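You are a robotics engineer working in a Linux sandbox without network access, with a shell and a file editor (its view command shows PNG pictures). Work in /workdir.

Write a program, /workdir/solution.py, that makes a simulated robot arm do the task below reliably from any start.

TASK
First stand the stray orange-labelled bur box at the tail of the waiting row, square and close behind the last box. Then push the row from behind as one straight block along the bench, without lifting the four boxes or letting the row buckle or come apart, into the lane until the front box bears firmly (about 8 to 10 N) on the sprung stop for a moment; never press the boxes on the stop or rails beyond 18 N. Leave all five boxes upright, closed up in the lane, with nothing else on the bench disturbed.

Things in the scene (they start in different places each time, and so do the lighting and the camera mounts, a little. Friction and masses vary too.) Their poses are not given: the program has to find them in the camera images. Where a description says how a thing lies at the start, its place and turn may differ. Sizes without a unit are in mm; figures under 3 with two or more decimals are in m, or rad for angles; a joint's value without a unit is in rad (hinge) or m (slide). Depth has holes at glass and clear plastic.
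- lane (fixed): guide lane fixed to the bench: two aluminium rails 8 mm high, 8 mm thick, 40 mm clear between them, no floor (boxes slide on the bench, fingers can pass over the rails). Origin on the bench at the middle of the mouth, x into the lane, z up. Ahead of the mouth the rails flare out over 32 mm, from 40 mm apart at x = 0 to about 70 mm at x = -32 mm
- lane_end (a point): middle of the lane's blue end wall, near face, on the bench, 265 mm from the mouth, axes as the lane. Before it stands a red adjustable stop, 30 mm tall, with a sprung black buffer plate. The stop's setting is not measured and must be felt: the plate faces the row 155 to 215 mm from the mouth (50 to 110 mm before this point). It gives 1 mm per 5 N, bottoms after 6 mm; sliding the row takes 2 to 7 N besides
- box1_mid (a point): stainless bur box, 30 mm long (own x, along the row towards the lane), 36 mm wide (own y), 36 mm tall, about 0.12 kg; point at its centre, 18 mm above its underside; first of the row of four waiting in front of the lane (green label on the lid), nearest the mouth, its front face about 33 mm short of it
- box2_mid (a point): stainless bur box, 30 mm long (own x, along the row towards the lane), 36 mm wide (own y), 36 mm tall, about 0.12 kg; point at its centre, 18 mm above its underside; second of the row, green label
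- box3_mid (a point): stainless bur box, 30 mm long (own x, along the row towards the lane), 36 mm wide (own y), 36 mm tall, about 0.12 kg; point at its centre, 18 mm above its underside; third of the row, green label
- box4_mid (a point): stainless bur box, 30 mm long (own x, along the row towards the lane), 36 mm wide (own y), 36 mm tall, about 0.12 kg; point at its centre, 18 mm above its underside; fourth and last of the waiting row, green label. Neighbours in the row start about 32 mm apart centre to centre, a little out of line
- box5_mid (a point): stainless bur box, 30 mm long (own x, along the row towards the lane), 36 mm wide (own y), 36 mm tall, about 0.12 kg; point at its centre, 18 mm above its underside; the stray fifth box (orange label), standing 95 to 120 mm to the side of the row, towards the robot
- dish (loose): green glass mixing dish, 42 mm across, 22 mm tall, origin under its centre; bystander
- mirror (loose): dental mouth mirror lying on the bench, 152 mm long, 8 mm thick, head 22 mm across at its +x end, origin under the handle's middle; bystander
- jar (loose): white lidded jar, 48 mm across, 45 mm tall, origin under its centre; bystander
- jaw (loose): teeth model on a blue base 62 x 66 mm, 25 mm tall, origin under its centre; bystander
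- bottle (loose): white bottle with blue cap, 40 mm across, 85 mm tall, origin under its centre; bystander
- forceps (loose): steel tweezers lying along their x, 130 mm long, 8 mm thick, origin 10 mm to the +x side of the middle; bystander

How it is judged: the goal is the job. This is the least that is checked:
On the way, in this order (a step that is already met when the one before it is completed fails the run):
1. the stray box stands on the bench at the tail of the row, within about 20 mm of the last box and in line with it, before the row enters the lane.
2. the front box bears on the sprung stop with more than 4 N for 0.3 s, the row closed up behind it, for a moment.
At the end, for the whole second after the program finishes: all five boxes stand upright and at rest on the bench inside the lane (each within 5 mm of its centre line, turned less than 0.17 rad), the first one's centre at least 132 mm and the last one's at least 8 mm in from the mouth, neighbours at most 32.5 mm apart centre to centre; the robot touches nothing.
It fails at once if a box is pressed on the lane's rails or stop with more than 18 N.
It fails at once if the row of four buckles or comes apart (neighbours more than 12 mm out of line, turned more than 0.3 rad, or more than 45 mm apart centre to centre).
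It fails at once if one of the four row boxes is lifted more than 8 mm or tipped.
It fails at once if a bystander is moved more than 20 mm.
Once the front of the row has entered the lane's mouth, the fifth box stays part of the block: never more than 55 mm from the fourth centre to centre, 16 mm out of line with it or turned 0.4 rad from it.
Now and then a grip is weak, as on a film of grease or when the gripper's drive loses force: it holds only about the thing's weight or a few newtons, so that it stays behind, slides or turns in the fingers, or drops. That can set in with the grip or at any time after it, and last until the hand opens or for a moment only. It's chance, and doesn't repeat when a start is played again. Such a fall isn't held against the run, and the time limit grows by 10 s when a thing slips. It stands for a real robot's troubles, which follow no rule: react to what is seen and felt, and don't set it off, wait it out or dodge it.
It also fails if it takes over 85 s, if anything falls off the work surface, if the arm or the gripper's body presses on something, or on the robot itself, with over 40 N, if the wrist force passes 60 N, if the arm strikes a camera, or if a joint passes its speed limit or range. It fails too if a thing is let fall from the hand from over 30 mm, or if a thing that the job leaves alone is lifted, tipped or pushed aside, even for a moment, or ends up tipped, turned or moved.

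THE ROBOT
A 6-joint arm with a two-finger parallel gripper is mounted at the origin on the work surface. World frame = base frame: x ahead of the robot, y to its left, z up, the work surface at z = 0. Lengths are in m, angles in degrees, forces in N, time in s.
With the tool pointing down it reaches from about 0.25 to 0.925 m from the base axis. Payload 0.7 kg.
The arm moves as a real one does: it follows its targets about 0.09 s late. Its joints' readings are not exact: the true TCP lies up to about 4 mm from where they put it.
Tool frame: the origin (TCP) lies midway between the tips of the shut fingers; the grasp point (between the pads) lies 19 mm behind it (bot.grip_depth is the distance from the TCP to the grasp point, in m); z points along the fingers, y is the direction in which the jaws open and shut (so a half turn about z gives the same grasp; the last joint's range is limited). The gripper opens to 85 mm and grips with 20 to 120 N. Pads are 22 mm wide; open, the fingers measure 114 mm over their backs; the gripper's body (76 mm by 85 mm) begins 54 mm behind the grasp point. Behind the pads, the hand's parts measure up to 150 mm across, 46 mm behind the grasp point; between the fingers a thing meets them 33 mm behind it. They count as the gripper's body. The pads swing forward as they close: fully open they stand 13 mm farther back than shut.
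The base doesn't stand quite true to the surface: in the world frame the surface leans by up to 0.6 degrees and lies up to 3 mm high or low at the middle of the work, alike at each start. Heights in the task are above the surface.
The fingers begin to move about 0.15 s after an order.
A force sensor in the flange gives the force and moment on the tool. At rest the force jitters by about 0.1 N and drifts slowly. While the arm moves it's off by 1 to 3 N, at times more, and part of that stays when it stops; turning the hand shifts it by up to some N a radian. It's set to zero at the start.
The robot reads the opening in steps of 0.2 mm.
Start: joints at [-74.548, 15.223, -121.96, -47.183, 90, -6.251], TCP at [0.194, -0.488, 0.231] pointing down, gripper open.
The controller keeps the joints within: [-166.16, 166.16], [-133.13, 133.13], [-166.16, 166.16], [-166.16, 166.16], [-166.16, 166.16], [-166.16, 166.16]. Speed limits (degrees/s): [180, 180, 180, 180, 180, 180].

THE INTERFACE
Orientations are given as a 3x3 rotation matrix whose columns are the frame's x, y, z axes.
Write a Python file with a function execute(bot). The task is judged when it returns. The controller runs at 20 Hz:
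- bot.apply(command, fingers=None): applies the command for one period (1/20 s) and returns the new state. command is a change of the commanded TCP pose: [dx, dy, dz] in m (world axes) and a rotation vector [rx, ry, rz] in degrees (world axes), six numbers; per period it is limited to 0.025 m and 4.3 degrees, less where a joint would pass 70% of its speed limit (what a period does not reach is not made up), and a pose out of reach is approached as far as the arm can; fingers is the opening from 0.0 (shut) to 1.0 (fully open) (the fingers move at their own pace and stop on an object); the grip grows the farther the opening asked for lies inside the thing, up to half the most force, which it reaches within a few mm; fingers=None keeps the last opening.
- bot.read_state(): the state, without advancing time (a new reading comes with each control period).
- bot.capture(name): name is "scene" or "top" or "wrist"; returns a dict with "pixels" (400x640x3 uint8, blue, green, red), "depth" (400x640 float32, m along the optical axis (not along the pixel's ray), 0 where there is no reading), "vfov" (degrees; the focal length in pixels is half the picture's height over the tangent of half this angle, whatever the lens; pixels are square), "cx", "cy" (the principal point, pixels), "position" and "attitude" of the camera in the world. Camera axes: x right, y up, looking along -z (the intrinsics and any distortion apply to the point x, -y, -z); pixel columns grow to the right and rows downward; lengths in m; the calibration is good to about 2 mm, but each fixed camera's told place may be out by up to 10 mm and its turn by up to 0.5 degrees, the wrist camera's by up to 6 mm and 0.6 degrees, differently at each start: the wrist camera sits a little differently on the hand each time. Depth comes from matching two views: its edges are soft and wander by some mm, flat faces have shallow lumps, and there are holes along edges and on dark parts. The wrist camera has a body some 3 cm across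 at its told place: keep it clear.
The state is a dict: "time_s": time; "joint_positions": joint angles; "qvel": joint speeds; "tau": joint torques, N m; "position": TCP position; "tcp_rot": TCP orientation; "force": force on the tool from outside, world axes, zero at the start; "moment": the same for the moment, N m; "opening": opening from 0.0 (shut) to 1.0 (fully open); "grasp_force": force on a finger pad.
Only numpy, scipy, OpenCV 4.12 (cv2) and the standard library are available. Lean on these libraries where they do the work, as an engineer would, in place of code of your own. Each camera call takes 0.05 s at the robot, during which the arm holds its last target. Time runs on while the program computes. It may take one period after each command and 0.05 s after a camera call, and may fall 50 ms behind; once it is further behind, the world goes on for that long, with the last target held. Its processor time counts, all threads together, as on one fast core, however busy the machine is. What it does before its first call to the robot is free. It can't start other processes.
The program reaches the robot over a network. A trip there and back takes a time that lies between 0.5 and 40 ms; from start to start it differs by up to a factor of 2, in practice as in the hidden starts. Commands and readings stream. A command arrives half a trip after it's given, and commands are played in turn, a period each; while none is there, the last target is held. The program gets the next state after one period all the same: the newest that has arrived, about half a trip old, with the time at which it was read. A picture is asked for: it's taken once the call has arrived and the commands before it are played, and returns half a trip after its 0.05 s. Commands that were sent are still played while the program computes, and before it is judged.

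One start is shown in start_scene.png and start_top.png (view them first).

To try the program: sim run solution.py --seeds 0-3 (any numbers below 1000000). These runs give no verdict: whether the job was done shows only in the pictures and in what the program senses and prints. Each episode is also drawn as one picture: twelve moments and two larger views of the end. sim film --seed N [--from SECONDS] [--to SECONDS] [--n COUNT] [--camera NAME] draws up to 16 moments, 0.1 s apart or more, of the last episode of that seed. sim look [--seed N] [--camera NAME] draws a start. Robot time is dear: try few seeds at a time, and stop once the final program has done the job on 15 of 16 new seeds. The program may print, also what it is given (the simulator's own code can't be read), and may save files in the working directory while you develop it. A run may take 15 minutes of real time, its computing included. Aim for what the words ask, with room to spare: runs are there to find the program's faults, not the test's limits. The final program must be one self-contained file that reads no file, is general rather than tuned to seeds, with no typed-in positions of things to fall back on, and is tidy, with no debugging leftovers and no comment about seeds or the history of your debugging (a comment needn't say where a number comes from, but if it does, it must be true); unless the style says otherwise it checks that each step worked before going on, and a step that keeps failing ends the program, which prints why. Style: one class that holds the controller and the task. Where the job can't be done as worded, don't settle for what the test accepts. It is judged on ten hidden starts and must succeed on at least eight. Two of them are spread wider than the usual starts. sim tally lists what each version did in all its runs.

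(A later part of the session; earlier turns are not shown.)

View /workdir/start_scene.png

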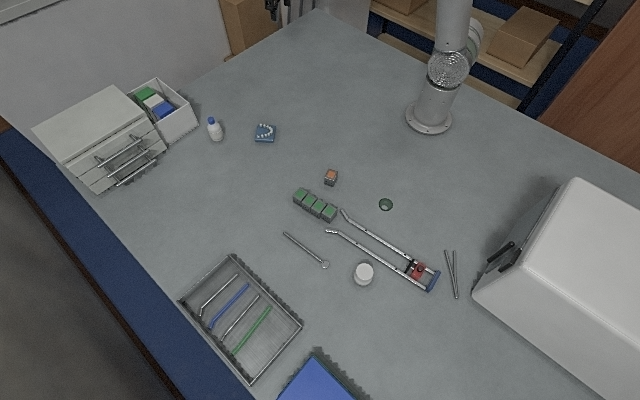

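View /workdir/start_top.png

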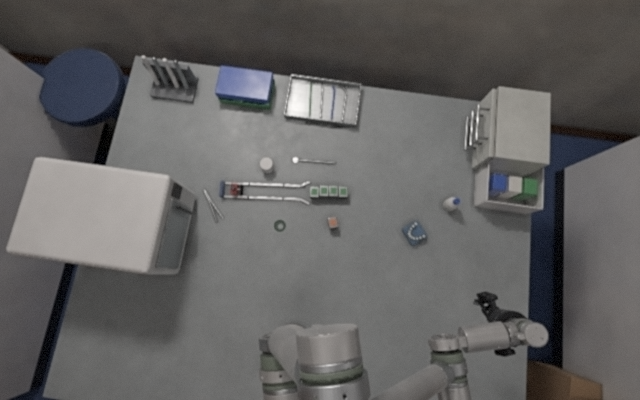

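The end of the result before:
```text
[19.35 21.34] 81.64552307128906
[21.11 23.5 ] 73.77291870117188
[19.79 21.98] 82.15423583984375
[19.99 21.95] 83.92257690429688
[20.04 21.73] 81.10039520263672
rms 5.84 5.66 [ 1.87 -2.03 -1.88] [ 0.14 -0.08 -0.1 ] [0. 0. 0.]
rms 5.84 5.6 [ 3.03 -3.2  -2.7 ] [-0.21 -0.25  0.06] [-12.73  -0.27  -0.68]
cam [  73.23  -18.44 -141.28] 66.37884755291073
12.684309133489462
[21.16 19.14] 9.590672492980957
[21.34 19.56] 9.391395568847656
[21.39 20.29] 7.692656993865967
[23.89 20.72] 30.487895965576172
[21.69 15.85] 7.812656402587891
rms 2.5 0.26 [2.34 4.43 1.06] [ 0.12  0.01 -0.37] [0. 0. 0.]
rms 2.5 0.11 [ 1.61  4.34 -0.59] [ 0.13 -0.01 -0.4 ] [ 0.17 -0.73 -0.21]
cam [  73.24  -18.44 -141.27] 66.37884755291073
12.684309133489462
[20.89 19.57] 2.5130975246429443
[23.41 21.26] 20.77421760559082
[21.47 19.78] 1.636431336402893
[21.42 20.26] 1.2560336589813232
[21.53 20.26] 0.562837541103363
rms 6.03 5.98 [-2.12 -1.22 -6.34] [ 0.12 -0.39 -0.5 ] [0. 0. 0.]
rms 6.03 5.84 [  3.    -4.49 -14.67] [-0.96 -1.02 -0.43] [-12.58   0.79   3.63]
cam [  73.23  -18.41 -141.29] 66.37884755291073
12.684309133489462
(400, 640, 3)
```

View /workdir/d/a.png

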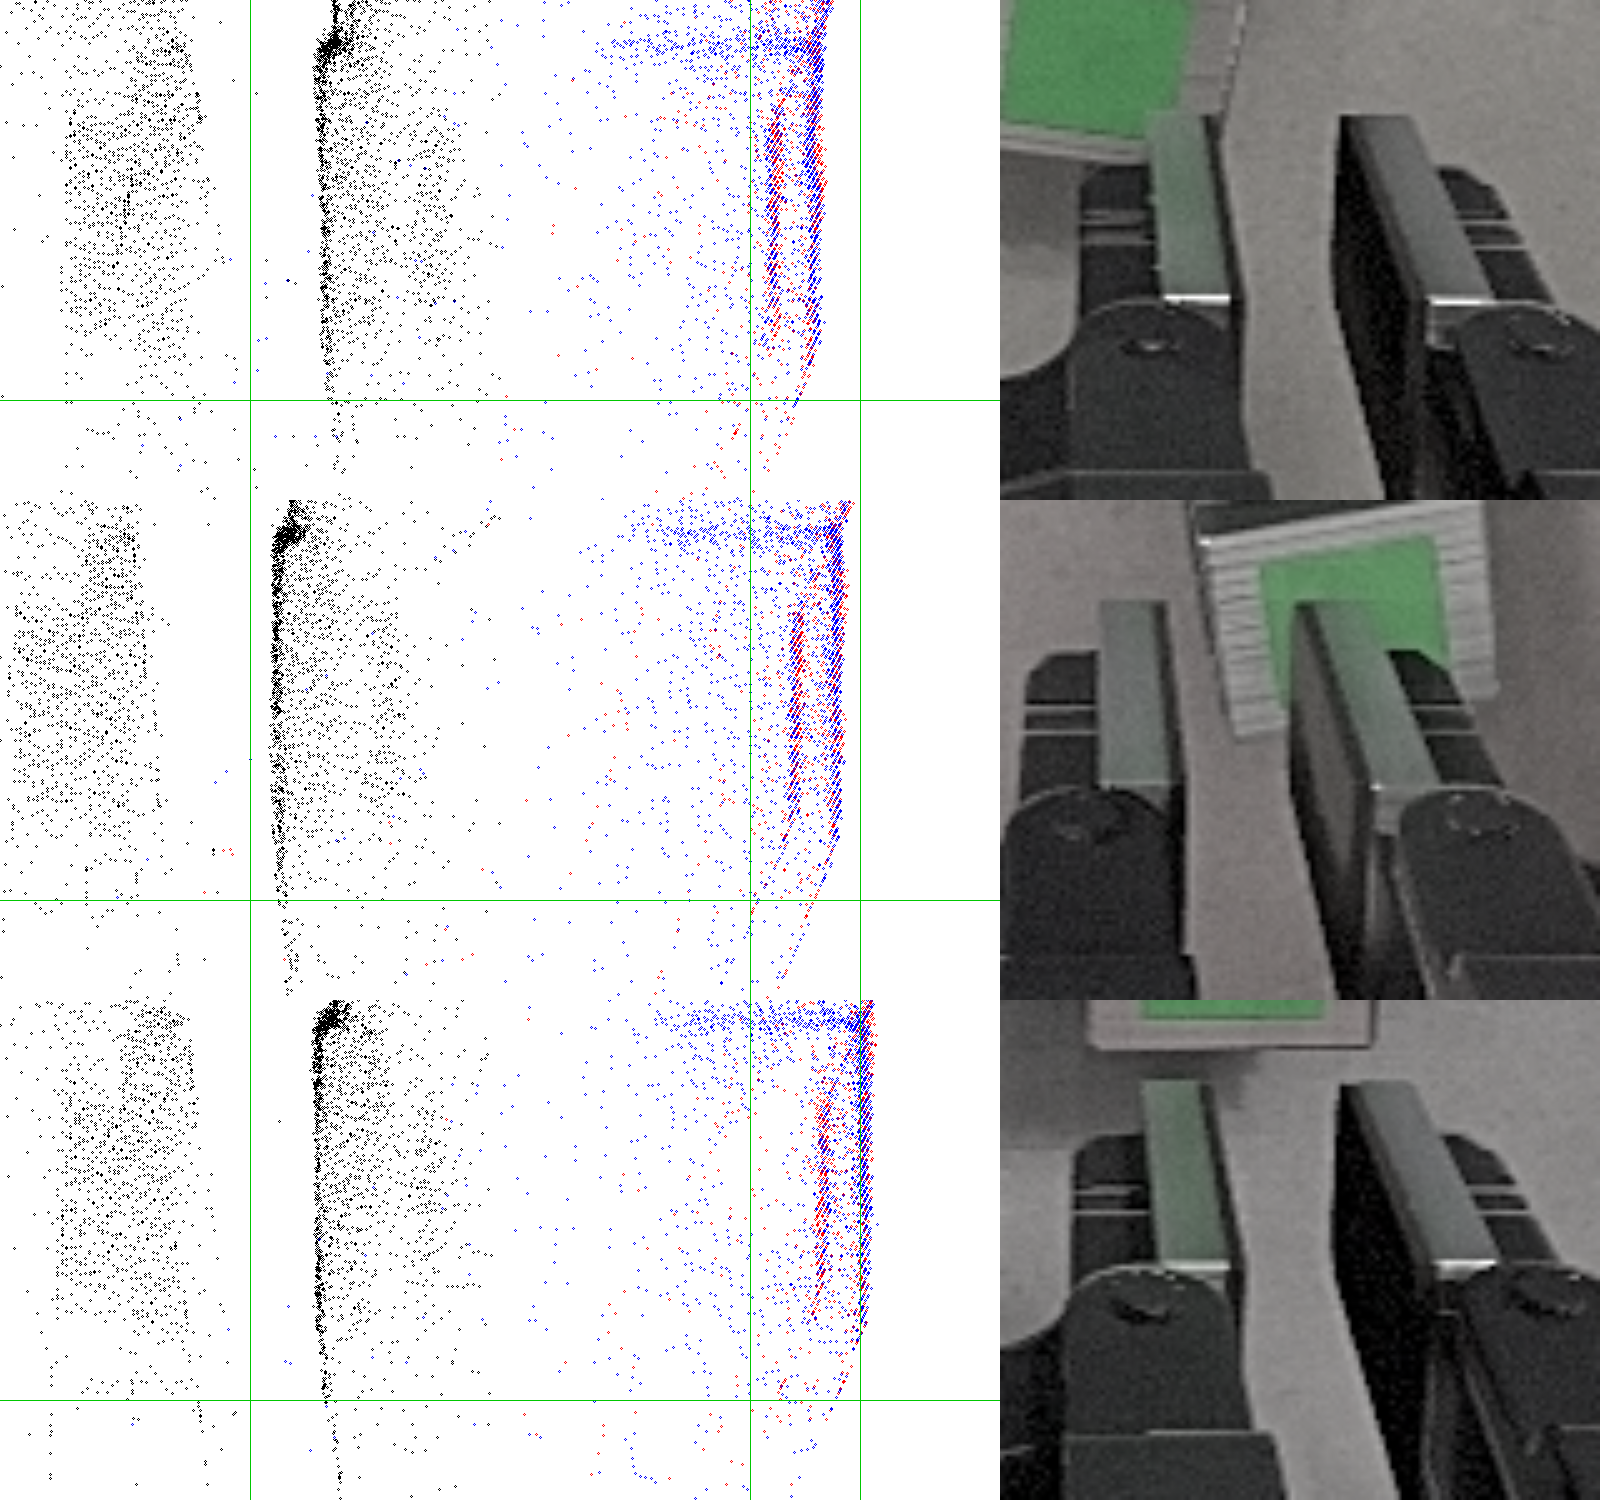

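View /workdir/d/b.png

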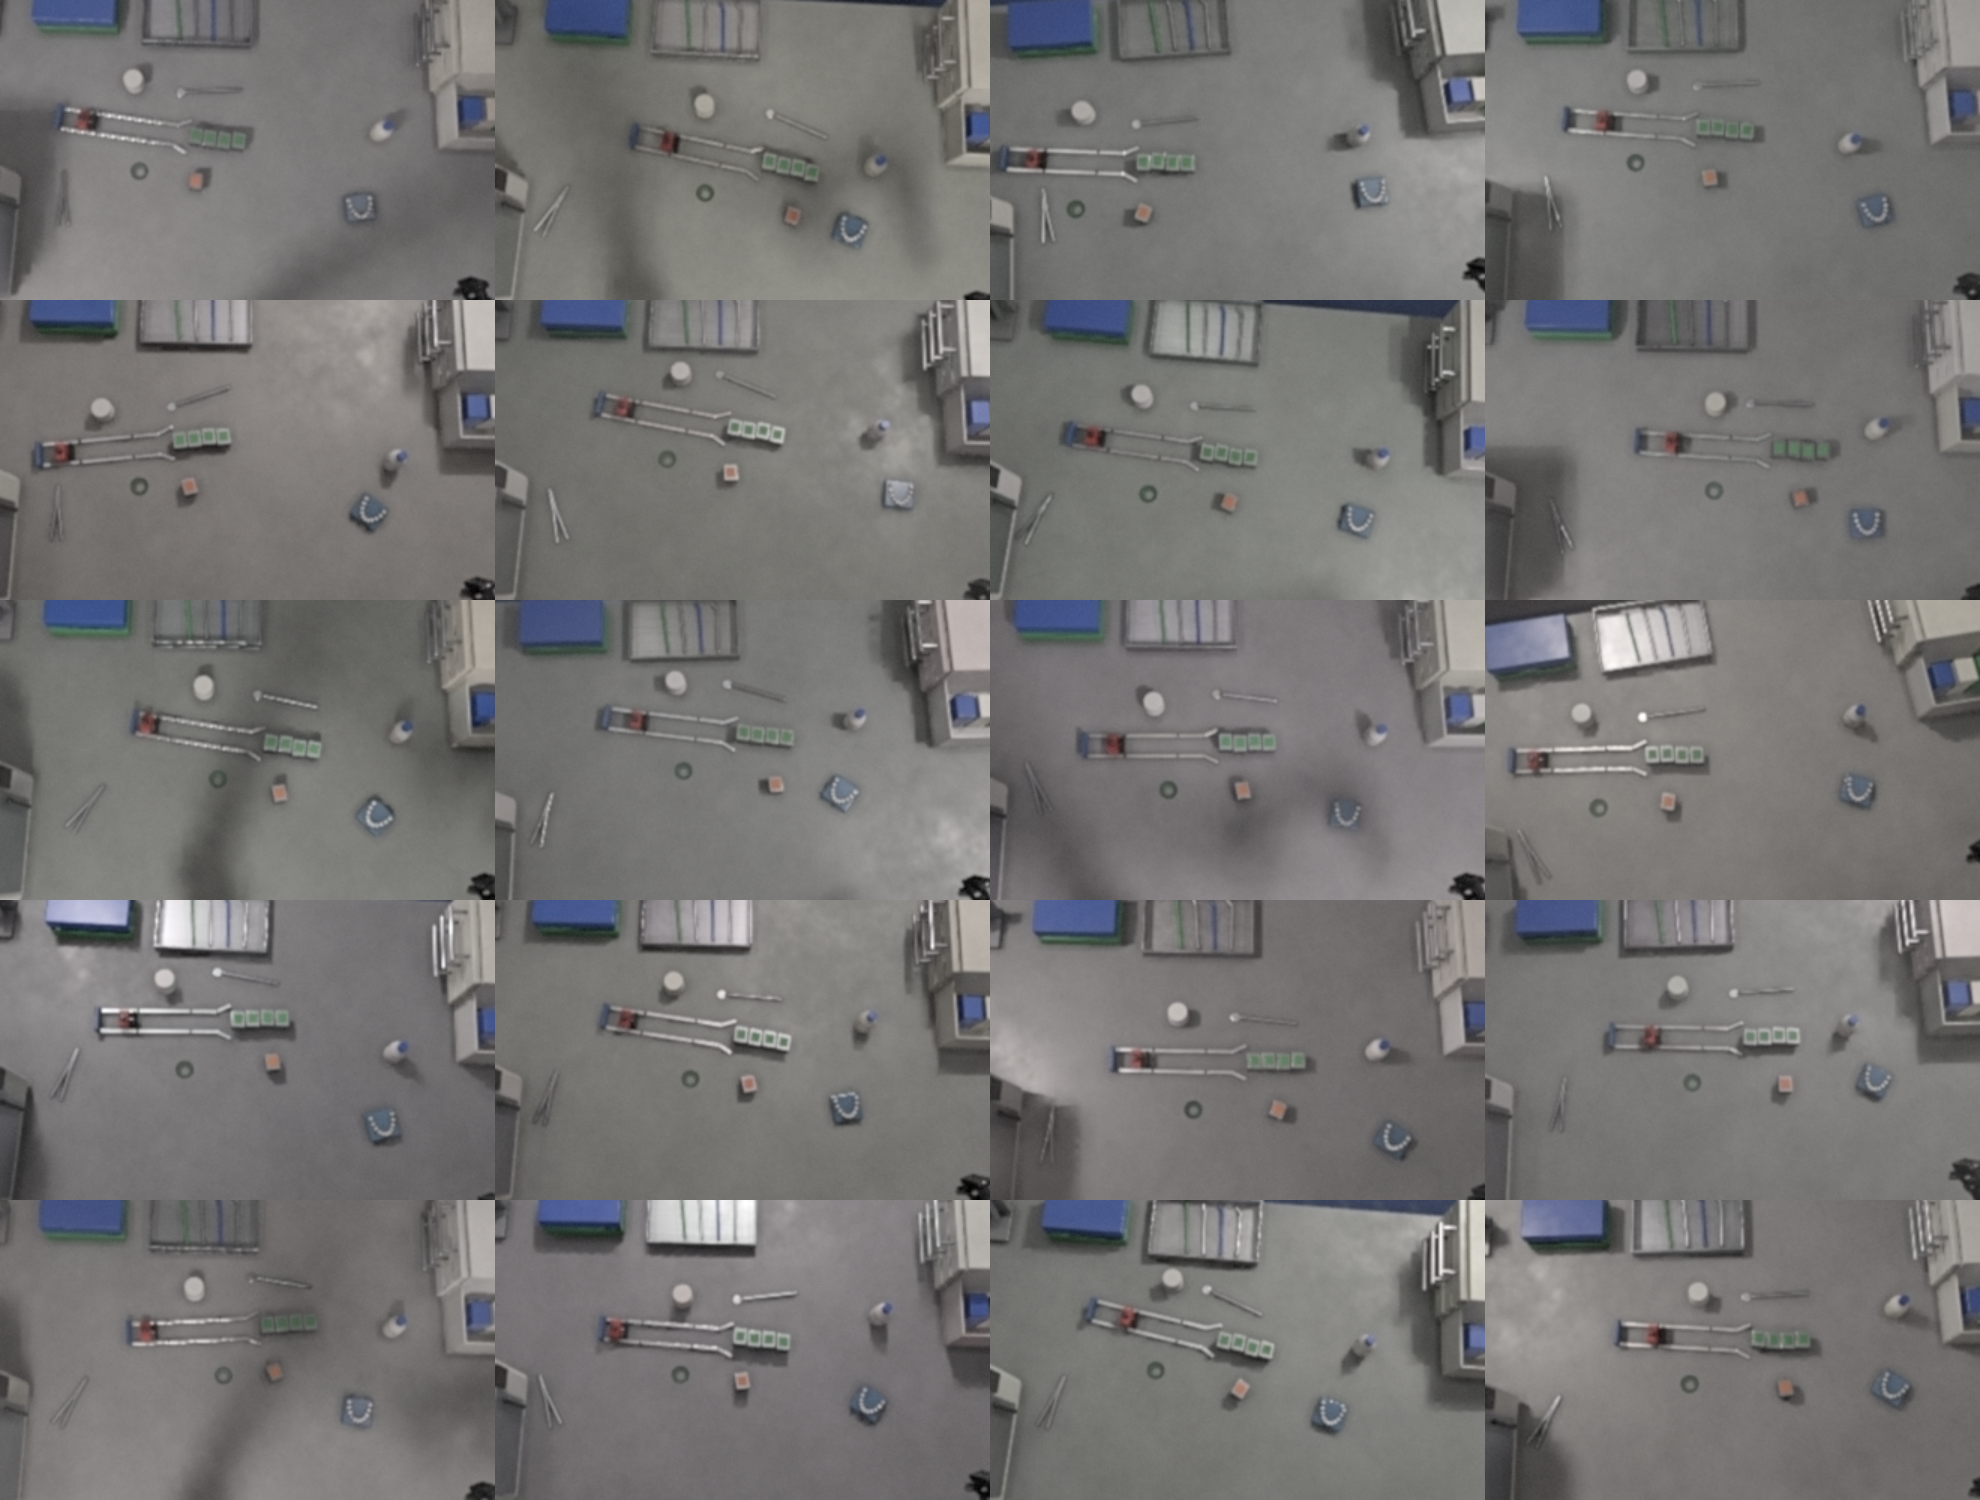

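```bash
cd /workdir; cat > solution.py <<'E'
"""Stand the stray bur box at the tail of the row, then push the row onto the lane's stop.

Lengths are in m, angles in rad, forces in N. "Height" is measured from the bench.
The tool always points down; its x axis, on whose side the wrist camera sits, is its yaw.
"""
from types import SimpleNamespace

import cv2
import numpy as np
from scipy.optimize import least_squares
from scipy.spatial.transform import Rotation


class RowPusher:
    """The controller and the task. A step that cannot be done raises RuntimeError."""

    PERIOD = 0.05
    MAX_OPENING = 0.085
    WRIST_RANGE = np.radians(160)

    BOX_LENGTH, BOX_WIDTH, BOX_HEIGHT = 0.030, 0.036, 0.036
    RAIL_OFFSET = 0.024             # lane's centre line to the middle of a rail
    FLARE_SLOPE = 15 / 32
    ROW_TO_MOUTH = 0.096            # from the middle of the waiting row
    STOP_RANGE = (0.155, 0.215)
    SPRING_RATE = 5000.0

    PAD_HALF_WIDTH = 0.011
    # Parts of the hand: half length (tool x), half width (tool y), height above the TCP.
    HAND_PARTS = ((0.020, 0.075, 0.045), (0.043, 0.043, 0.073))
    LOAD_FOOTPRINT = (0.015, 0.034)  # half sizes of the held box with the fingers on it
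    MARGIN = 0.006

    OPEN_GAP, PUSH_GAP = 0.056, 0.014
    GRIP_HEIGHT, PUSH_HEIGHT, HOVER_HEIGHT = 0.008, 0.012, 0.052
    CARRY_LIFT = 0.009
    TAIL_GAP = 0.003
    PUSH_SPEED, FEEL_SPEED = 0.025, 0.005
    PRESS_FORCE, JAM_FORCE = 9.0, 14.0

    def __init__(self, bot):
        self.bot = bot
        self.state = bot.read_state()
        self.target = np.array(self.state["position"])
        self.target_rot = np.array(self.state["tcp_rot"])
        self.camera_fix = np.zeros(7)   # wrist camera: shift (3), turn (3), depth scale error
        self.bench = np.zeros(3)        # z = a x + b y + c
        self.mouth = None
        self.heading = None
        self.tail = None                # where the fifth box belongs, in the lane's frame
        self.clutter = None             # x, y and height of everything but the boxes

    # ------------------------------------------------------------------ geometry

    @staticmethod
    def axes(yaw):
        c, s = np.cos(yaw), np.sin(yaw)
        return np.array([[c, -s], [s, c]])

    @staticmethod
    def wrap(angle, period=2 * np.pi):
        return (angle + period / 2) % period - period / 2

    def to_lane(self, xy):
        return (xy - self.mouth) @ self.axes(self.heading)

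    def from_lane(self, along, across=0.0):
        return self.mouth + self.axes(self.heading) @ (along, across)

    def bench_z(self, xy):
        return xy @ self.bench[:2] + self.bench[2]

    def height(self, points):
        return points[..., 2] - self.bench_z(points[..., :2])

    def tallest_under(self, xy, yaw, half_sizes):
        """Height of the tallest clutter under a rectangle, with a margin round it."""
        local = np.abs((self.clutter[:, :2] - xy) @ self.axes(yaw))
        inside = np.all(local < np.add(half_sizes, self.MARGIN), axis=1)
        return self.clutter[inside, 2].max(initial=0.0)

    def lowest_tcp(self, xy, yaw):
        """Least TCP height at which the hand's links and body clear the clutter."""
        return max(self.tallest_under(xy, yaw, part[:2]) + self.MARGIN - part[2]
                   for part in self.HAND_PARTS)

    # -------------------------------------------------------------------- motion

    @property
    def yaw(self):
        return np.arctan2(self.target_rot[1, 0], self.target_rot[0, 0])

    def step(self, shift=(0, 0, 0), turn=(0, 0, 0), gap=None):
        fingers = None if gap is None else gap / self.MAX_OPENING
        self.state = self.bot.apply(np.r_[shift, np.degrees(turn)], fingers)
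        self.target = self.target + shift
        self.target_rot = Rotation.from_rotvec(turn).as_matrix() @ self.target_rot

    def hold(self, seconds, gap=None):
        """Stand still; return the mean force over the last few periods."""
        forces = []
        for _ in range(round(seconds / self.PERIOD)):
            self.step(gap=gap)
            forces.append(self.state["force"])
        return np.mean(forces[-3:], axis=0)

    def wrist_can_turn(self, angle):
        return abs(np.radians(self.state["joint_positions"][5]) - angle) < self.WRIST_RANGE

    def move(self, xy, height, yaw=None, speed=0.2, gap=None, abort=None, settle=0.25):
        """Move smoothly along a straight line. Return False if abort() cut the move short."""
        yaw = self.yaw if yaw is None else yaw
        shift = np.r_[xy, self.bench_z(xy) + height] - self.target
        goal = Rotation.from_euler("xz", [np.pi, yaw])
        turn = (goal * Rotation.from_matrix(self.target_rot).inv()).as_rotvec()
        distance, angle = np.linalg.norm(shift), np.linalg.norm(turn)
        cruise = int(max(distance / speed, angle / 1.3) / self.PERIOD) + 1
        ramp = 10 if distance > 0.06 or angle > 0.4 else 6
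        profile = np.convolve(np.ones(cruise), np.hanning(ramp + 2)[1:-1])
        for share in profile / profile.sum():
            self.step(shift * share, turn * share, gap)
            if abort is not None and abort():
                return False
        if settle:
            self.hold(settle)
        return True

    def rise(self, height, speed=0.15):
        self.move(self.target[:2], height, speed=speed, settle=0)

    def descend(self, height, speed, limit=6.0):
        """Go straight down; on contact ease off and return False."""
        rest = self.state["force"][2]
        if self.move(self.target[:2], height, speed=speed,
                     abort=lambda: self.state["force"][2] - rest > limit):
            return True
        self.step((0, 0, self.state["position"][2] - self.target[2]))
        self.hold(0.2)
        return False

    # ---------------------------------------------------------------- perception

    def capture(self, name="wrist"):
        view = SimpleNamespace(name=name, **self.bot.capture(name))
        self.state = self.bot.read_state()
        view.tcp_rot = np.array(self.state["tcp_rot"])
        return view

    def unproject(self, view, column, row, depth):
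        """World points of pixels at the given depths."""
        fix = self.camera_fix if view.name == "wrist" else np.zeros(7)
        focal = view.depth.shape[0] / 2 / np.tan(np.radians(view.vfov) / 2)
        local = np.stack([(column - view.cx) / focal * depth,
                          (view.cy - row) / focal * depth, -depth], axis=-1)
        attitude = view.attitude @ cv2.Rodrigues(fix[3:6])[0] * (1 + fix[6])
        return view.position + view.tcp_rot @ fix[:3] + local @ attitude.T

    def cloud(self, view):
        """World point of every pixel, NaN where there is no depth."""
        row, column = np.indices(view.depth.shape)
        return self.unproject(view, column, row, np.where(view.depth > 0, view.depth, np.nan))

    def fit_bench(self, clouds):
        points = np.concatenate([cloud[::5, ::5].reshape(-1, 3) for cloud in clouds])
        for band in (0.025, 0.008, 0.004, 0.002):
            near = points[np.abs(self.height(points)) < band]
            if len(near) < 100:
                raise RuntimeError("the bench does not show in the depth pictures")
            self.bench = np.linalg.lstsq(np.c_[near[:, :2], np.ones(len(near))], near[:, 2],
                                         rcond=None)[0]

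    @staticmethod
    def colour_maps(view):
        """How green, orange and red each pixel is, the picture's median being taken as grey."""
        grey = np.median(view.pixels[::8, ::8].reshape(-1, 3), axis=0) + 1.0
        balanced = view.pixels * (grey.mean() / grey).astype(np.float32)
        blue, green, red = cv2.split(cv2.GaussianBlur(balanced, (3, 3), 0))
        return {"green": green - np.maximum(red, blue),
                "orange": np.minimum(red - blue, 3 * np.minimum(red - green, green - blue)),
                "red": red - np.maximum(green, blue)}

    @staticmethod
    def blobs(mask, least_area):
        count, index, stats, _ = cv2.connectedComponentsWithStats(mask.astype(np.uint8))
        return [index == i for i in range(1, count) if stats[i, cv2.CC_STAT_AREA] >= least_area]

    def locate_roughly(self):
        """Find the row and the red stop from a fixed camera; set a first lane frame from them."""
        for name in ("top", "scene", "top", "scene"):
            view = self.capture(name)
            cloud, colour = self.cloud(view), self.colour_maps(view)
            self.fit_bench([cloud])
            height = self.height(cloud)
            red = cloud[(colour["red"] > 20) & (height > 0.012) & (height < 0.05), :2]
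            for blob in self.blobs(height > 0.024, 150):
                corners = cv2.boxPoints(cv2.minAreaRect(cloud[blob, :2].astype(np.float32)))
                across, along = sorted(np.diff(corners[:3], axis=0), key=np.linalg.norm)
                width, length = np.linalg.norm(across), np.linalg.norm(along)
                if not (0.025 < width < 0.06 and 0.11 < length < 0.16
                        and np.median(height[blob]) < 0.045
                        and np.mean(colour["green"][blob] > 8) > 0.1):
                    continue
                centre = corners.mean(axis=0)
                local = np.abs((red - centre) @ self.axes(np.arctan2(along[1], along[0])))
                stop = red[(local[:, 0] > 0.23) & (local[:, 0] < 0.39) & (local[:, 1] < 0.06)]
                if len(stop) >= 5:
                    way = np.median(stop, axis=0) - centre
                    self.heading = np.arctan2(way[1], way[0])
                    self.mouth = centre + self.ROW_TO_MOUTH * way / np.linalg.norm(way)
                    return
        raise RuntimeError("neither fixed camera shows the row and the lane's stop")

    def find_boxes(self, view, lift=0.0):
        """The upright boxes, up to `lift` above the bench, whose labels show whole."""
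        cloud, colour = self.cloud(view), self.colour_maps(view)
        height = self.height(cloud) - self.BOX_HEIGHT
        level = ((height > -0.008) & (height < lift + 0.008)).astype(np.uint8)
        level = cv2.morphologyEx(level, cv2.MORPH_CLOSE, np.ones((5, 5))) > 0
        boxes = []
        for name, least in (("green", 12), ("orange", 25)):
            for blob in self.blobs(level & (colour[name] > least), 120):
                box = self.measure_box(view, cloud, colour[name], blob)
                if box is not None:
                    box.colour = name
                    boxes.append(box)
        return sorted(boxes, key=lambda box: (box.colour, -self.to_lane(box.top[:2])[0]))

    def measure_box(self, view, cloud, strength, blob):
        """Pose of a box from the moments of its label, or None if the blob is no whole label."""
        z = np.nanmedian(cloud[blob, 2])
        row, column = np.nonzero(cv2.dilate(blob.astype(np.uint8), np.ones((3, 3))))
        weight = np.clip(3 * strength[row, column] / np.percentile(strength[blob], 70) - 1, 0, 1)
        weight /= weight.sum()
        eye = self.unproject(view, column, row, np.zeros(len(row)))
        rays = self.unproject(view, column, row, np.ones(len(row))) - eye
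        depth = (z - eye[:, 2]) / rays[:, 2]
        points = eye + rays * depth[:, None]
        top = weight @ points
        offsets = (points - top)[:, :2]
        yaw = np.angle(-weight @ (offsets @ (1, 1j)) ** 4) / 4
        sides = np.sqrt(12 * weight @ (offsets @ self.axes(yaw)) ** 2)
        if not (0.018 < sides.min() < 0.022 and 0.020 < sides.max() < 0.024):
            return None
        # The label, like the box, is longer across the row than along it.
        if sides[0] > sides[1]:
            yaw += np.pi / 2
        return SimpleNamespace(top=top, yaw=self.heading + self.wrap(yaw - self.heading, np.pi),
                               sides=sides,
                               sighting=(weight @ column, weight @ row, weight @ depth))

    def find_stray(self, lift=0.0):
        boxes = self.find_boxes(self.capture(), lift)
        return next((box for box in boxes if box.colour == "orange"), None)

    def look_at(self, xy, height, yaw, gap=None):
        """Bring a place into the part of the wrist picture that the fingers leave free."""
        self.move(xy - self.axes(yaw) @ (0.05, 0.0), height, yaw, speed=0.3, gap=gap, settle=0.35)

    def calibrate_camera(self, views):
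        """Correct the wrist camera's mounting so that all views agree on the boxes' places.

        Returns the five lids' centres, front box first, stray last.
        """
        sightings = [self.find_boxes(view) for view in views]
        whole = [boxes for boxes in sightings
                 if [box.colour for box in boxes] == ["green"] * 4 + ["orange"]]
        if not whole:
            return None
        reference = np.array([box.top[:2] for box in whole[len(whole) // 2]])
        seen, numbers = [], []
        for view, boxes in zip(views, sightings):
            if len(boxes) < 3:
                continue
            gaps = np.array([box.top[:2] for box in boxes])[:, None] - reference
            shift = min(gaps.reshape(-1, 2), key=lambda s: 0.5 * np.linalg.norm(s)
                        + np.linalg.norm(gaps - s, axis=2).min(axis=1).sum())
            numbers.extend(np.linalg.norm(gaps - shift, axis=2).argmin(axis=1))
            seen.append((view, np.transpose([box.sighting for box in boxes])))
        if min(view.tcp_rot[:, 0] @ seen[0][0].tcp_rot[:, 0] for view, _ in seen) > 0.5:
            return None
        numbers = np.array(numbers)

        def lids(fix):
            self.camera_fix = fix.copy()
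            points = np.concatenate([self.unproject(view, *pixels) for view, pixels in seen])
            means = np.array([points[numbers == n].mean(axis=0) for n in range(5)])
            return means, (points - means[numbers]).ravel()

        spread = np.array([0.004] * 3 + [0.007] * 3 + [0.01])
        fit = least_squares(lambda fix: np.r_[lids(fix)[1] / 0.0004, fix / spread],
                            np.zeros(7), x_scale=spread, loss="soft_l1")
        means, errors = lids(fit.x)
        return means if errors.std() < 0.001 else None

    def fit_lane(self, points):
        """Refine the lane's frame by fitting the two flared rails to depth points."""
        height = self.height(points)
        rails = points[(height > 0.0055) & (height < 0.0105), :2]

        def misfit(pose, xy):
            along, across = ((xy - pose[:2]) @ self.axes(pose[2])).T
            return np.abs(across) - self.RAIL_OFFSET - self.FLARE_SLOPE * np.maximum(-along, 0)

        for band in (0.02, 0.009, 0.007):
            pose, along = np.r_[self.mouth, self.heading], self.to_lane(rails)[:, 0]
            near = rails[(np.abs(misfit(pose, rails)) < band) & (along > -0.024) & (along < 0.145)]
            left = self.to_lane(near)[:, 1] > 0
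            if min(left.sum(), (~left).sum()) < 200:
                raise RuntimeError("the wrist camera does not show both rails of the lane")
            pose = least_squares(misfit, pose, args=(near,), loss="soft_l1", f_scale=0.004).x
            self.mouth, self.heading = pose[:2], pose[2]

    def survey(self):
        """Map the bench, lane and boxes while turning the hand to face along the lane.

        Returns the centre of the stray box's lid.
        """
        robot_side = np.sign(self.to_lane(np.zeros(2))[1])
        wrist = np.radians(self.state["joint_positions"][5])
        turn = wrist - self.wrap(wrist - (self.heading - self.yaw) + self.swing_to(self.mouth))
        sense = np.sign(turn + self.swing_to(self.mouth))
        tours = (((0.17, 2.6, 0.04), (0.15, 1.3, 0.05), (0.14, 0.0, 0.03)),
                 ((0.21, 1.6, 0.07), (0.21, 0.8, 0.0), (0.19, 0.0, 0.10)))
        views = []
        for tour in tours:
            for height, short_by, aside in tour:
                self.look_at(self.from_lane(-self.ROW_TO_MOUTH, robot_side * aside), height,
                             self.heading - sense * short_by)
                views.append(self.capture())
            self.look_at(self.from_lane(0.06, -0.018), 0.17, self.heading)
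            views.append(self.capture())
            self.fit_bench([self.cloud(view) for view in views])
            lids = self.calibrate_camera(views)
            if lids is not None:
                break
        else:
            raise RuntimeError("the wrist camera gives no consistent view of all five boxes")

        clouds = [self.cloud(view) for view in views]
        self.fit_bench(clouds)
        points = np.concatenate([cloud[self.height(cloud) > 0.004] for cloud in clouds])
        self.mouth = lids[:4, :2].mean(axis=0) + self.axes(self.heading)[:, 0] * self.ROW_TO_MOUTH
        self.fit_lane(points)
        last = self.to_lane(lids[3, :2])
        self.tail = np.array([last[0] - self.BOX_LENGTH - self.TAIL_GAP, last[1] / 2])
        self.map_clutter(views, clouds, lids)
        return lids[4]

    def swing_to(self, xy):
        """How far the base turns on the way to a place."""
        return self.wrap(np.arctan2(xy[1], xy[0]) - np.arctan2(self.target[1], self.target[0]))

    def map_clutter(self, views, clouds, lids):
        """Keep the raised points that belong neither to the hand nor to a box."""
        kept = []
        for view, cloud in zip(views, clouds):
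            height = self.height(cloud)
            hand = cv2.dilate((height > 0.115).astype(np.uint8), np.ones((21, 21))) > 0
            raised = cv2.morphologyEx((height > 0.005).astype(np.uint8), cv2.MORPH_OPEN,
                                      np.ones((3, 3))) > 0
            kept.append(np.dstack([cloud[..., :2], height])[raised & ~hand][::3])
        points = np.concatenate(kept)
        distance = np.linalg.norm(points[:, None, :2] - lids[:, :2], axis=2).min(axis=1)
        self.clutter = points[(distance > 0.032) & (distance < 0.2)]

    # ------------------------------------------------------------- the stray box

    def touch_lid(self, top):
        """Feel the stray's lid with the fingertips to tie the camera's heights to the hand's."""
        self.move(top[:2], self.BOX_HEIGHT + 0.025, gap=0.004, speed=0.3, settle=0)
        self.move(top[:2], self.BOX_HEIGHT + 0.008)
        rest = self.hold(0.15)[2]
        if self.move(top[:2], self.BOX_HEIGHT - 0.010, speed=self.FEEL_SPEED,
                     abort=lambda: self.state["force"][2] - rest > 2.5):
            raise RuntimeError("the stray box's lid was not felt where it was seen")
        error = self.state["position"][2] - top[2]
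        self.step((0, 0, 0.002))
        self.bench[2] += error
        self.camera_fix[2] -= error
        self.rise(self.HOVER_HEIGHT)

    def relocate_stray(self, xy):
        """Measure the stray box from close by, backing off if it does not show."""
        for height, aside in ((self.HOVER_HEIGHT, 0.0), (0.11, 0.04), (0.18, -0.04)):
            self.look_at(xy + self.axes(self.heading) @ (0.015, aside), height, self.heading,
                         gap=self.OPEN_GAP)
            box = self.find_stray()
            if box is not None:
                return box
        raise RuntimeError("the stray box is not to be seen standing upright")

    def plan_carry(self, xy, yaw):
        """Waypoints round the row's tail, and the grip height and lift that clear the clutter."""
        across = self.to_lane(xy)[1]
        behind = self.tail[0] - 0.007
        route = [self.from_lane(behind, self.tail[1])]
        if abs(across) > 0.03:
            route.insert(0, self.from_lane(behind, np.clip(across, -0.068, 0.068)))
        poses = [(xy, angle) for angle in np.linspace(yaw, self.heading, 4)]
        for start, end in zip([xy] + route, route):
            poses += [(place, self.heading) for place in np.linspace(start, end, 8)]
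        grip = max(self.GRIP_HEIGHT, self.lowest_tcp(xy, yaw),
                   self.lowest_tcp(route[-1], self.heading))
        lift = max(max(self.tallest_under(*pose, self.LOAD_FOOTPRINT) + self.CARRY_LIFT,
                       self.lowest_tcp(*pose) - grip) for pose in poses)
        return route, grip, lift

    def seat_in_hand(self, lift):
        """The held box's lid centre in the tool frame, or None if no box is held."""
        box = self.find_stray(lift)
        if box is None or abs(self.state["opening"] * self.MAX_OPENING - self.BOX_WIDTH) > 0.004:
            return None
        return (box.top - self.state["position"]) @ self.state["tcp_rot"]

    def carry_to_tail(self, box):
        """One try at bringing the box to the tail. It ends with the hand open above the boxes."""
        yaw = box.yaw
        if not self.wrist_can_turn(self.wrap(yaw - self.yaw)):
            yaw -= np.pi * np.sign(yaw - self.heading)
        route, grip, lift = self.plan_carry(box.top[:2], yaw)
        self.move(box.top[:2], self.HOVER_HEIGHT, yaw, gap=self.OPEN_GAP)
        arrived = self.descend(grip, speed=0.06) and self.grip_and_carry(route, grip, lift)
        self.hold(0.5, gap=self.OPEN_GAP)
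        self.rise(self.HOVER_HEIGHT)
        return arrived

    def grip_and_carry(self, route, grip, lift):
        """Carry the box low over the bench, checking its seat in the fingers after every leg."""
        safe_place = self.target[:2]
        self.hold(0.8, gap=self.BOX_WIDTH - 0.010)
        first_seat = seat = self.seat_in_hand(0.0)
        if seat is None:
            return False
        for xy, yaw in [(safe_place, self.yaw)] + [(xy, self.heading) for xy in route]:
            if abs(self.wrap(yaw - self.yaw)) > 0.3:
                self.move(self.target[:2], grip + lift, yaw, settle=0)
            self.move(xy, grip + lift, yaw, speed=0.1)
            if self.tallest_under(xy, yaw, self.LOAD_FOOTPRINT) == 0:
                safe_place = xy
            seat = self.seat_in_hand(lift)
            if seat is None or np.linalg.norm(seat - first_seat) > 0.003:
                print("The box slipped in the fingers; setting it down to grip it again.")
                sunk = 0.0 if seat is None else np.clip(seat[2] - first_seat[2], 0, lift)
                self.move(safe_place, grip + lift, speed=0.1)
                self.descend(grip + sunk, speed=0.015, limit=4.0)
                return False
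        place = self.from_lane(*self.tail) - (self.target_rot @ seat)[:2]
        self.move(place, grip + lift, speed=0.05, settle=0.1)
        self.descend(grip + seat[2] - first_seat[2], speed=0.015, limit=4.0)
        return True

    def stands_at_tail(self, box):
        along, across = self.to_lane(box.top[:2]) - self.tail
        return abs(along) < 0.006 and abs(across) < 0.003 and abs(box.yaw - self.heading) < 0.07

    def stand_stray_at_tail(self, xy):
        box = self.relocate_stray(xy)
        for _ in range(4):
            self.carry_to_tail(box)
            box = self.relocate_stray(self.target[:2])
            if self.stands_at_tail(box):
                return box
        raise RuntimeError("the stray box could not be stood at the tail of the row")

    # ------------------------------------------------------------------ the push

    @property
    def row_reach(self):
        """From the TCP to the front face of the closed-up row."""
        return self.PAD_HALF_WIDTH + 5 * self.BOX_LENGTH

    def resistance(self, rest):
        """Force against the push and across it, relative to the reading `rest`."""
        return (rest - self.state["force"])[:2] @ self.axes(self.heading)

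    def back_off(self, distance, speed=0.02):
        self.move(self.target[:2] - self.axes(self.heading)[:, 0] * distance,
                  self.height(self.target), speed=speed)

    def push_height(self, xy):
        return max(self.PUSH_HEIGHT, self.lowest_tcp(xy, self.heading))

    def get_behind_row(self, box):
        """Lower the slightly parted fingers behind the fifth box, as a flat two-point pusher."""
        along, across = self.to_lane(box.top[:2])
        xy = self.from_lane(along - self.BOX_LENGTH / 2 - self.PAD_HALF_WIDTH - 0.005, across)
        self.move(xy, self.HOVER_HEIGHT, gap=self.PUSH_GAP, settle=0.5)
        if not self.descend(self.push_height(xy), speed=0.05):
            raise RuntimeError("something is in the fingers' way behind the row")

    def check_row_straight(self):
        boxes = self.find_boxes(self.capture())
        for box in boxes:
            if abs(self.to_lane(box.top[:2])[1]) > 0.010 or abs(box.yaw - self.heading) > 0.2:
                raise RuntimeError("the row is beginning to buckle")

    def push_into_lane(self):
        """Push until the front box is just short of the nearest setting of the stop."""
        rest = self.hold(0.15)
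        jams = 0
        for front in (0.012, self.STOP_RANGE[0] - 0.014):
            xy = self.from_lane(front - self.row_reach)
            height = self.push_height(self.target[:2])
            if self.height(self.target) > height + 0.001:
                self.back_off(0.002)
                self.descend(height, speed=0.03)
            while not self.move(xy, height, speed=self.PUSH_SPEED, settle=0.15, abort=lambda:
                                np.linalg.norm(self.resistance(rest)) > self.JAM_FORCE):
                self.step(np.r_[-0.004 * self.axes(self.heading)[:, 0], 0])
                self.back_off(0.003)
                rest = self.hold(0.15)
                self.check_row_straight()
                jams += 1
                if jams == 3:
                    raise RuntimeError("the row keeps jamming on its way into the lane")
            self.check_row_straight()
        return rest

    def press_on_stop(self, rest):
        """Creep on until the force exceeds the row's sliding friction by the pressing force."""
        way = self.axes(self.heading)[:, 0]
        way = np.r_[way, way @ self.bench[:2]]
        fronts, forces = [], []
        while True:
            front = self.to_lane(self.target[:2])[0] + self.row_reach
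            if front > self.STOP_RANGE[1] + 0.012:
                raise RuntimeError("the stop was not felt within its range")
            fronts.append(front)
            forces.append(self.resistance(rest)[0])
            behind = front - np.array(fronts)
            sliding = np.array(forces)[(behind > 0.004) & (behind < 0.009)]
            load = forces[-1] - np.median(sliding) if behind[0] > 0.008 else 0.0
            if load > self.PRESS_FORCE - 1.0:
                break
            self.step(way * self.PERIOD * (0.002 if load > 1.5 else self.FEEL_SPEED))
        self.hold(0.8)
        self.back_off(0.004, speed=0.005)
        self.back_off(0.004)

    def check_result(self):
        self.rise(self.HOVER_HEIGHT)
        middle = self.to_lane(self.target[:2])[0] + 0.09
        for height, aside in ((0.17, 0.0), (0.2, 0.06)):
            self.look_at(self.from_lane(middle, aside), height, self.heading, gap=self.MAX_OPENING)
            boxes = self.find_boxes(self.capture())
            if len(boxes) == 5:
                break
        else:
            raise RuntimeError("five upright boxes are not to be seen in the lane")
        along, across = self.to_lane(np.array([box.top[:2] for box in boxes])).T
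        if -np.diff(along).min() > 0.032 or np.abs(across).max() > 0.005 or along[-1] < 0.008:
            raise RuntimeError("the boxes are not closed up inside the lane")

    def run(self):
        try:
            self.locate_roughly()
            stray_top = self.survey()
            self.touch_lid(stray_top)
            box = self.stand_stray_at_tail(stray_top[:2])
            self.get_behind_row(box)
            self.press_on_stop(self.push_into_lane())
            self.check_result()
        except RuntimeError as reason:
            print(f"Stopped: {reason}.")
        else:
            print("Done: five boxes stand closed up in the lane.")


def execute(bot):
    RowPusher(bot).run()
E
cat > off.py <<'E'
import pickle,glob,numpy as np,time
from types import SimpleNamespace as N
from solution import RowPusher
np.set_printoptions(precision=2,suppress=True,linewidth=150)
for f in sorted(glob.glob('d/p1_*')):
    o=pickle.load(open(f,'rb'))
    for k in (0,1):
        r=RowPusher(N(read_state=lambda:o[0]['s'],capture=lambda n:o[k]));r.locate_roughly();print(r.mouth*1e3,np.degrees(r.heading))
    V=[N(name='wrist',tcp_rot=c['s']['tcp_rot'],**c) for c in o[2:]]
    r.fit_bench([r.cloud(v) for v in V]);t=time.time();l=r.calibrate_camera(V[:4]);print(time.time()-t,r.camera_fix*1e3)
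    C=[r.cloud(v) for v in V];r.fit_bench(C);print('bench',r.bench*1e3)
    for S in (C[:4],C[1:2],C[3:4],C[4:5]):
        r.fit_lane(np.concatenate(S).reshape(-1,3));print(r.mouth*1e3,np.degrees(r.heading))
    for v in V:
        print(' | '.join('%s %s %.1f %s'%(b.colour[0],(np.r_[r.to_lane(b.top[:2]),r.height(b.top)]*1e3).round(1),np.degrees(b.yaw-r.heading),(np.sort(b.sides)*1e3).round(1)) for b in r.find_boxes(v)))
E
python3 off.py
```

```text
[609.8 -11.5] 81.37925089484926
[621.99 -11.16] 82.58959610181923
0.07482528686523438 [ 4.25 -0.24 -0.   -0.75  4.33  2.06 -3.45]
bench [-4.09 -4.67  1.11]
[609.89 -13.34] 82.28211591512672
[609.9  -13.36] 82.31802430955291
[610.33 -13.29] 82.3753689789318
[610.26 -12.52] 82.32691417796813
g [-80.5   0.5  36.3] -0.4 [19.1 21. ] | g [-112.9   -0.2   36.2] 1.7 [19.2 21.1] | g [-145.4   -0.4   36.1] -0.5 [19.3 21.4] | o [-94.  113.2  36.4] -8.6 [19.5 21.5]
g [-48.1  -1.6  36.1] -1.0 [19.  21.2] | g [-80.6   0.6  36.1] -0.3 [19.5 21.6] | g [-112.9   -0.2   36. ] 1.6 [19.4 21.5] | g [-145.4   -0.4   36.1] -0.4 [19.3 21.4] | o [-94.1 113.2  36.3] -8.5 [19.5 21.6]
g [-48.1  -1.7  36.1] -0.5 [19.3 21.4] | g [-80.6   0.5  36.1] -0.2 [19.7 21.6] | g [-113.    -0.3   36.2] 1.6 [19.7 21.5] | g [-145.4   -0.5   36.1] -0.3 [19.7 21.4] | o [-94.2 113.   36.2] -8.3 [19.5 21.3]
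g [-48.3  -2.1  35.9] -0.4 [19.6 21.3] | g [-80.8   0.2  36. ] -0.1 [19.9 21.5] | g [-112.6    0.8   36.2] 87.6 [18.8 20.2]
g [-48.3  -1.9  36.1] -0.5 [19.6 21.4] | o [-94.3 112.9  36.2] -8.5 [19.8 21.6]
g [-48.2  -1.8  36.4] -0.8 [19.4 21.4] | g [-80.7   0.5  36.3] -0.2 [19.8 21.8] | g [-113.1   -0.4   36.3] 1.7 [19.7 21.7] | g [-145.2   -0.3   36.4] -1.7 [19.5 21.2] | o [-94.2 113.   36.4] -8.6 [19.8 21.8]
[546.27 -66.22] 97.89696358135399
[531.85 -52.65] 98.18567873714983
0.06409597396850586 [ 1.89  3.93  0.02  2.49 -1.16 -1.39 -2.64]
bench [-4.64 -4.34  2.25]
[539.32 -60.53] 99.09949871816211
[539.34 -60.81] 99.28942061635327
[539.96 -59.95] 99.10066563193385
[539.8  -60.55] 99.29302472461015
g [-47.4   2.3  36.4] -0.1 [19.4 21.2] | g [-80.2   1.8  36. ] -0.7 [19.8 21.6] | g [-111.9   -0.9   36. ] -1.2 [19.7 21.6] | g [-144.9   -1.4   36.2] 0.9 [19.6 21.5] | o [-114.2  106.6   36.3] 21.3 [19.3 21.2]
g [-47.4   2.3  36.1] 0.3 [19.3 21.4] | g [-80.2   1.9  36.1] -0.5 [19.7 21.8] | g [-112.    -0.9   36.2] -1.2 [19.7 21.8] | g [-144.9   -1.5   36. ] 1.0 [19.7 21.7] | o [-114.1  106.6   36. ] 21.6 [19.2 21.4]
g [-47.4   2.3  36.2] 0.2 [19.4 21.3] | g [-80.4   1.8  36.2] -0.3 [19.8 21.5] | g [-112.    -0.9   36.2] -1.2 [19.8 21.5] | g [-145.    -1.5   36. ] 1.2 [19.7 21.4] | o [-114.2  106.6   36.2] 20.9 [19.3 21.2]
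g [-48.5   1.7  35.9] 0.1 [19.7 21.3] | g [-81.4   1.2  36. ] -0.7 [20.  21.6]
g [-48.1   2.1  36.4] 0.2 [19.7 21.4] | g [-81.1   1.7  36.4] -0.4 [20.1 21.8] | g [-112.5   -1.2   36.4] -1.8 [19.6 21.5]
g [-47.6   2.7  36.7] 0.2 [19.6 21.5] | g [-80.5   2.2  36.7] -0.6 [20.  21.9] | g [-112.3   -0.5   36.7] -1.1 [20.  21.8] | o [-114.3  106.9   36.7] 21.2 [19.6 21.7]
[603.85 -99.34] 90.90111794508267
[ 599.3  -103.58] 91.79522922729055
0.05477118492126465 [-0.99 -0.63  0.02  2.73 -3.53 -4.23 -3.02]
bench [-4.1  -4.38  3.88]
[599.95 -93.53] 91.92665871870712
[599.94 -94.23] 91.99945243956988
[600.53 -92.78] 92.09794067310196
[599.98 -92.76] 91.90101717108531
g [-48.2   0.1  36.2] 0.7 [18.9 20.4] | g [-81.1  -0.5  36.5] 0.2 [19.3 21. ] | g [-113.1    1.5   36.3] -0.8 [19.3 21.2] | g [-145.3    1.2   36. ] -1.5 [19.5 21.2] | o [-52.5 103.   36.3] 18.1 [19.4 21.1]
g [-48.2  -0.1  36.2] 0.8 [19.2 21.2] | g [-81.   -0.6  36.3] -0.5 [19.7 21.6] | g [-113.     1.4   36.2] -0.8 [19.5 21.6] | g [-145.4    1.3   36.2] -2.1 [19.7 21.6] | o [-52.5 103.   36.4] 17.8 [19.2 21.3]
g [-48.4  -0.   36.1] 0.8 [19.3 21.3] | g [-81.1  -0.7  36.2] -0.2 [19.6 21.6] | g [-113.1    1.5   36.3] -0.1 [19.6 21.5] | g [-145.5    1.2   36.1] -0.9 [19.6 21.3] | o [-52.6 102.9  36.3] 18.2 [19.3 21.3]
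g [-48.7  -0.3  36. ] 1.6 [19.6 21.2] | g [-81.4  -0.8  36.1] 0.3 [20.  21.4]
g [-48.6  -0.   36.3] 0.8 [19.5 21.3] | g [-81.3  -0.7  36.4] 0.1 [20.  21.5] | o [-52.9 102.9  36.3] 18.1 [19.8 21.8]
g [-48.5   0.1  36.6] 0.8 [19.5 21.3] | g [-81.3  -0.5  36.5] -0.1 [19.9 21.9] | g [-113.2    1.5   36.5] -1.0 [19.8 21.8] | g [-145.6    1.3   36.5] -1.8 [19.7 21.7] | o [-52.8 103.1  36.5] 18.0 [19.8 21.7]
```

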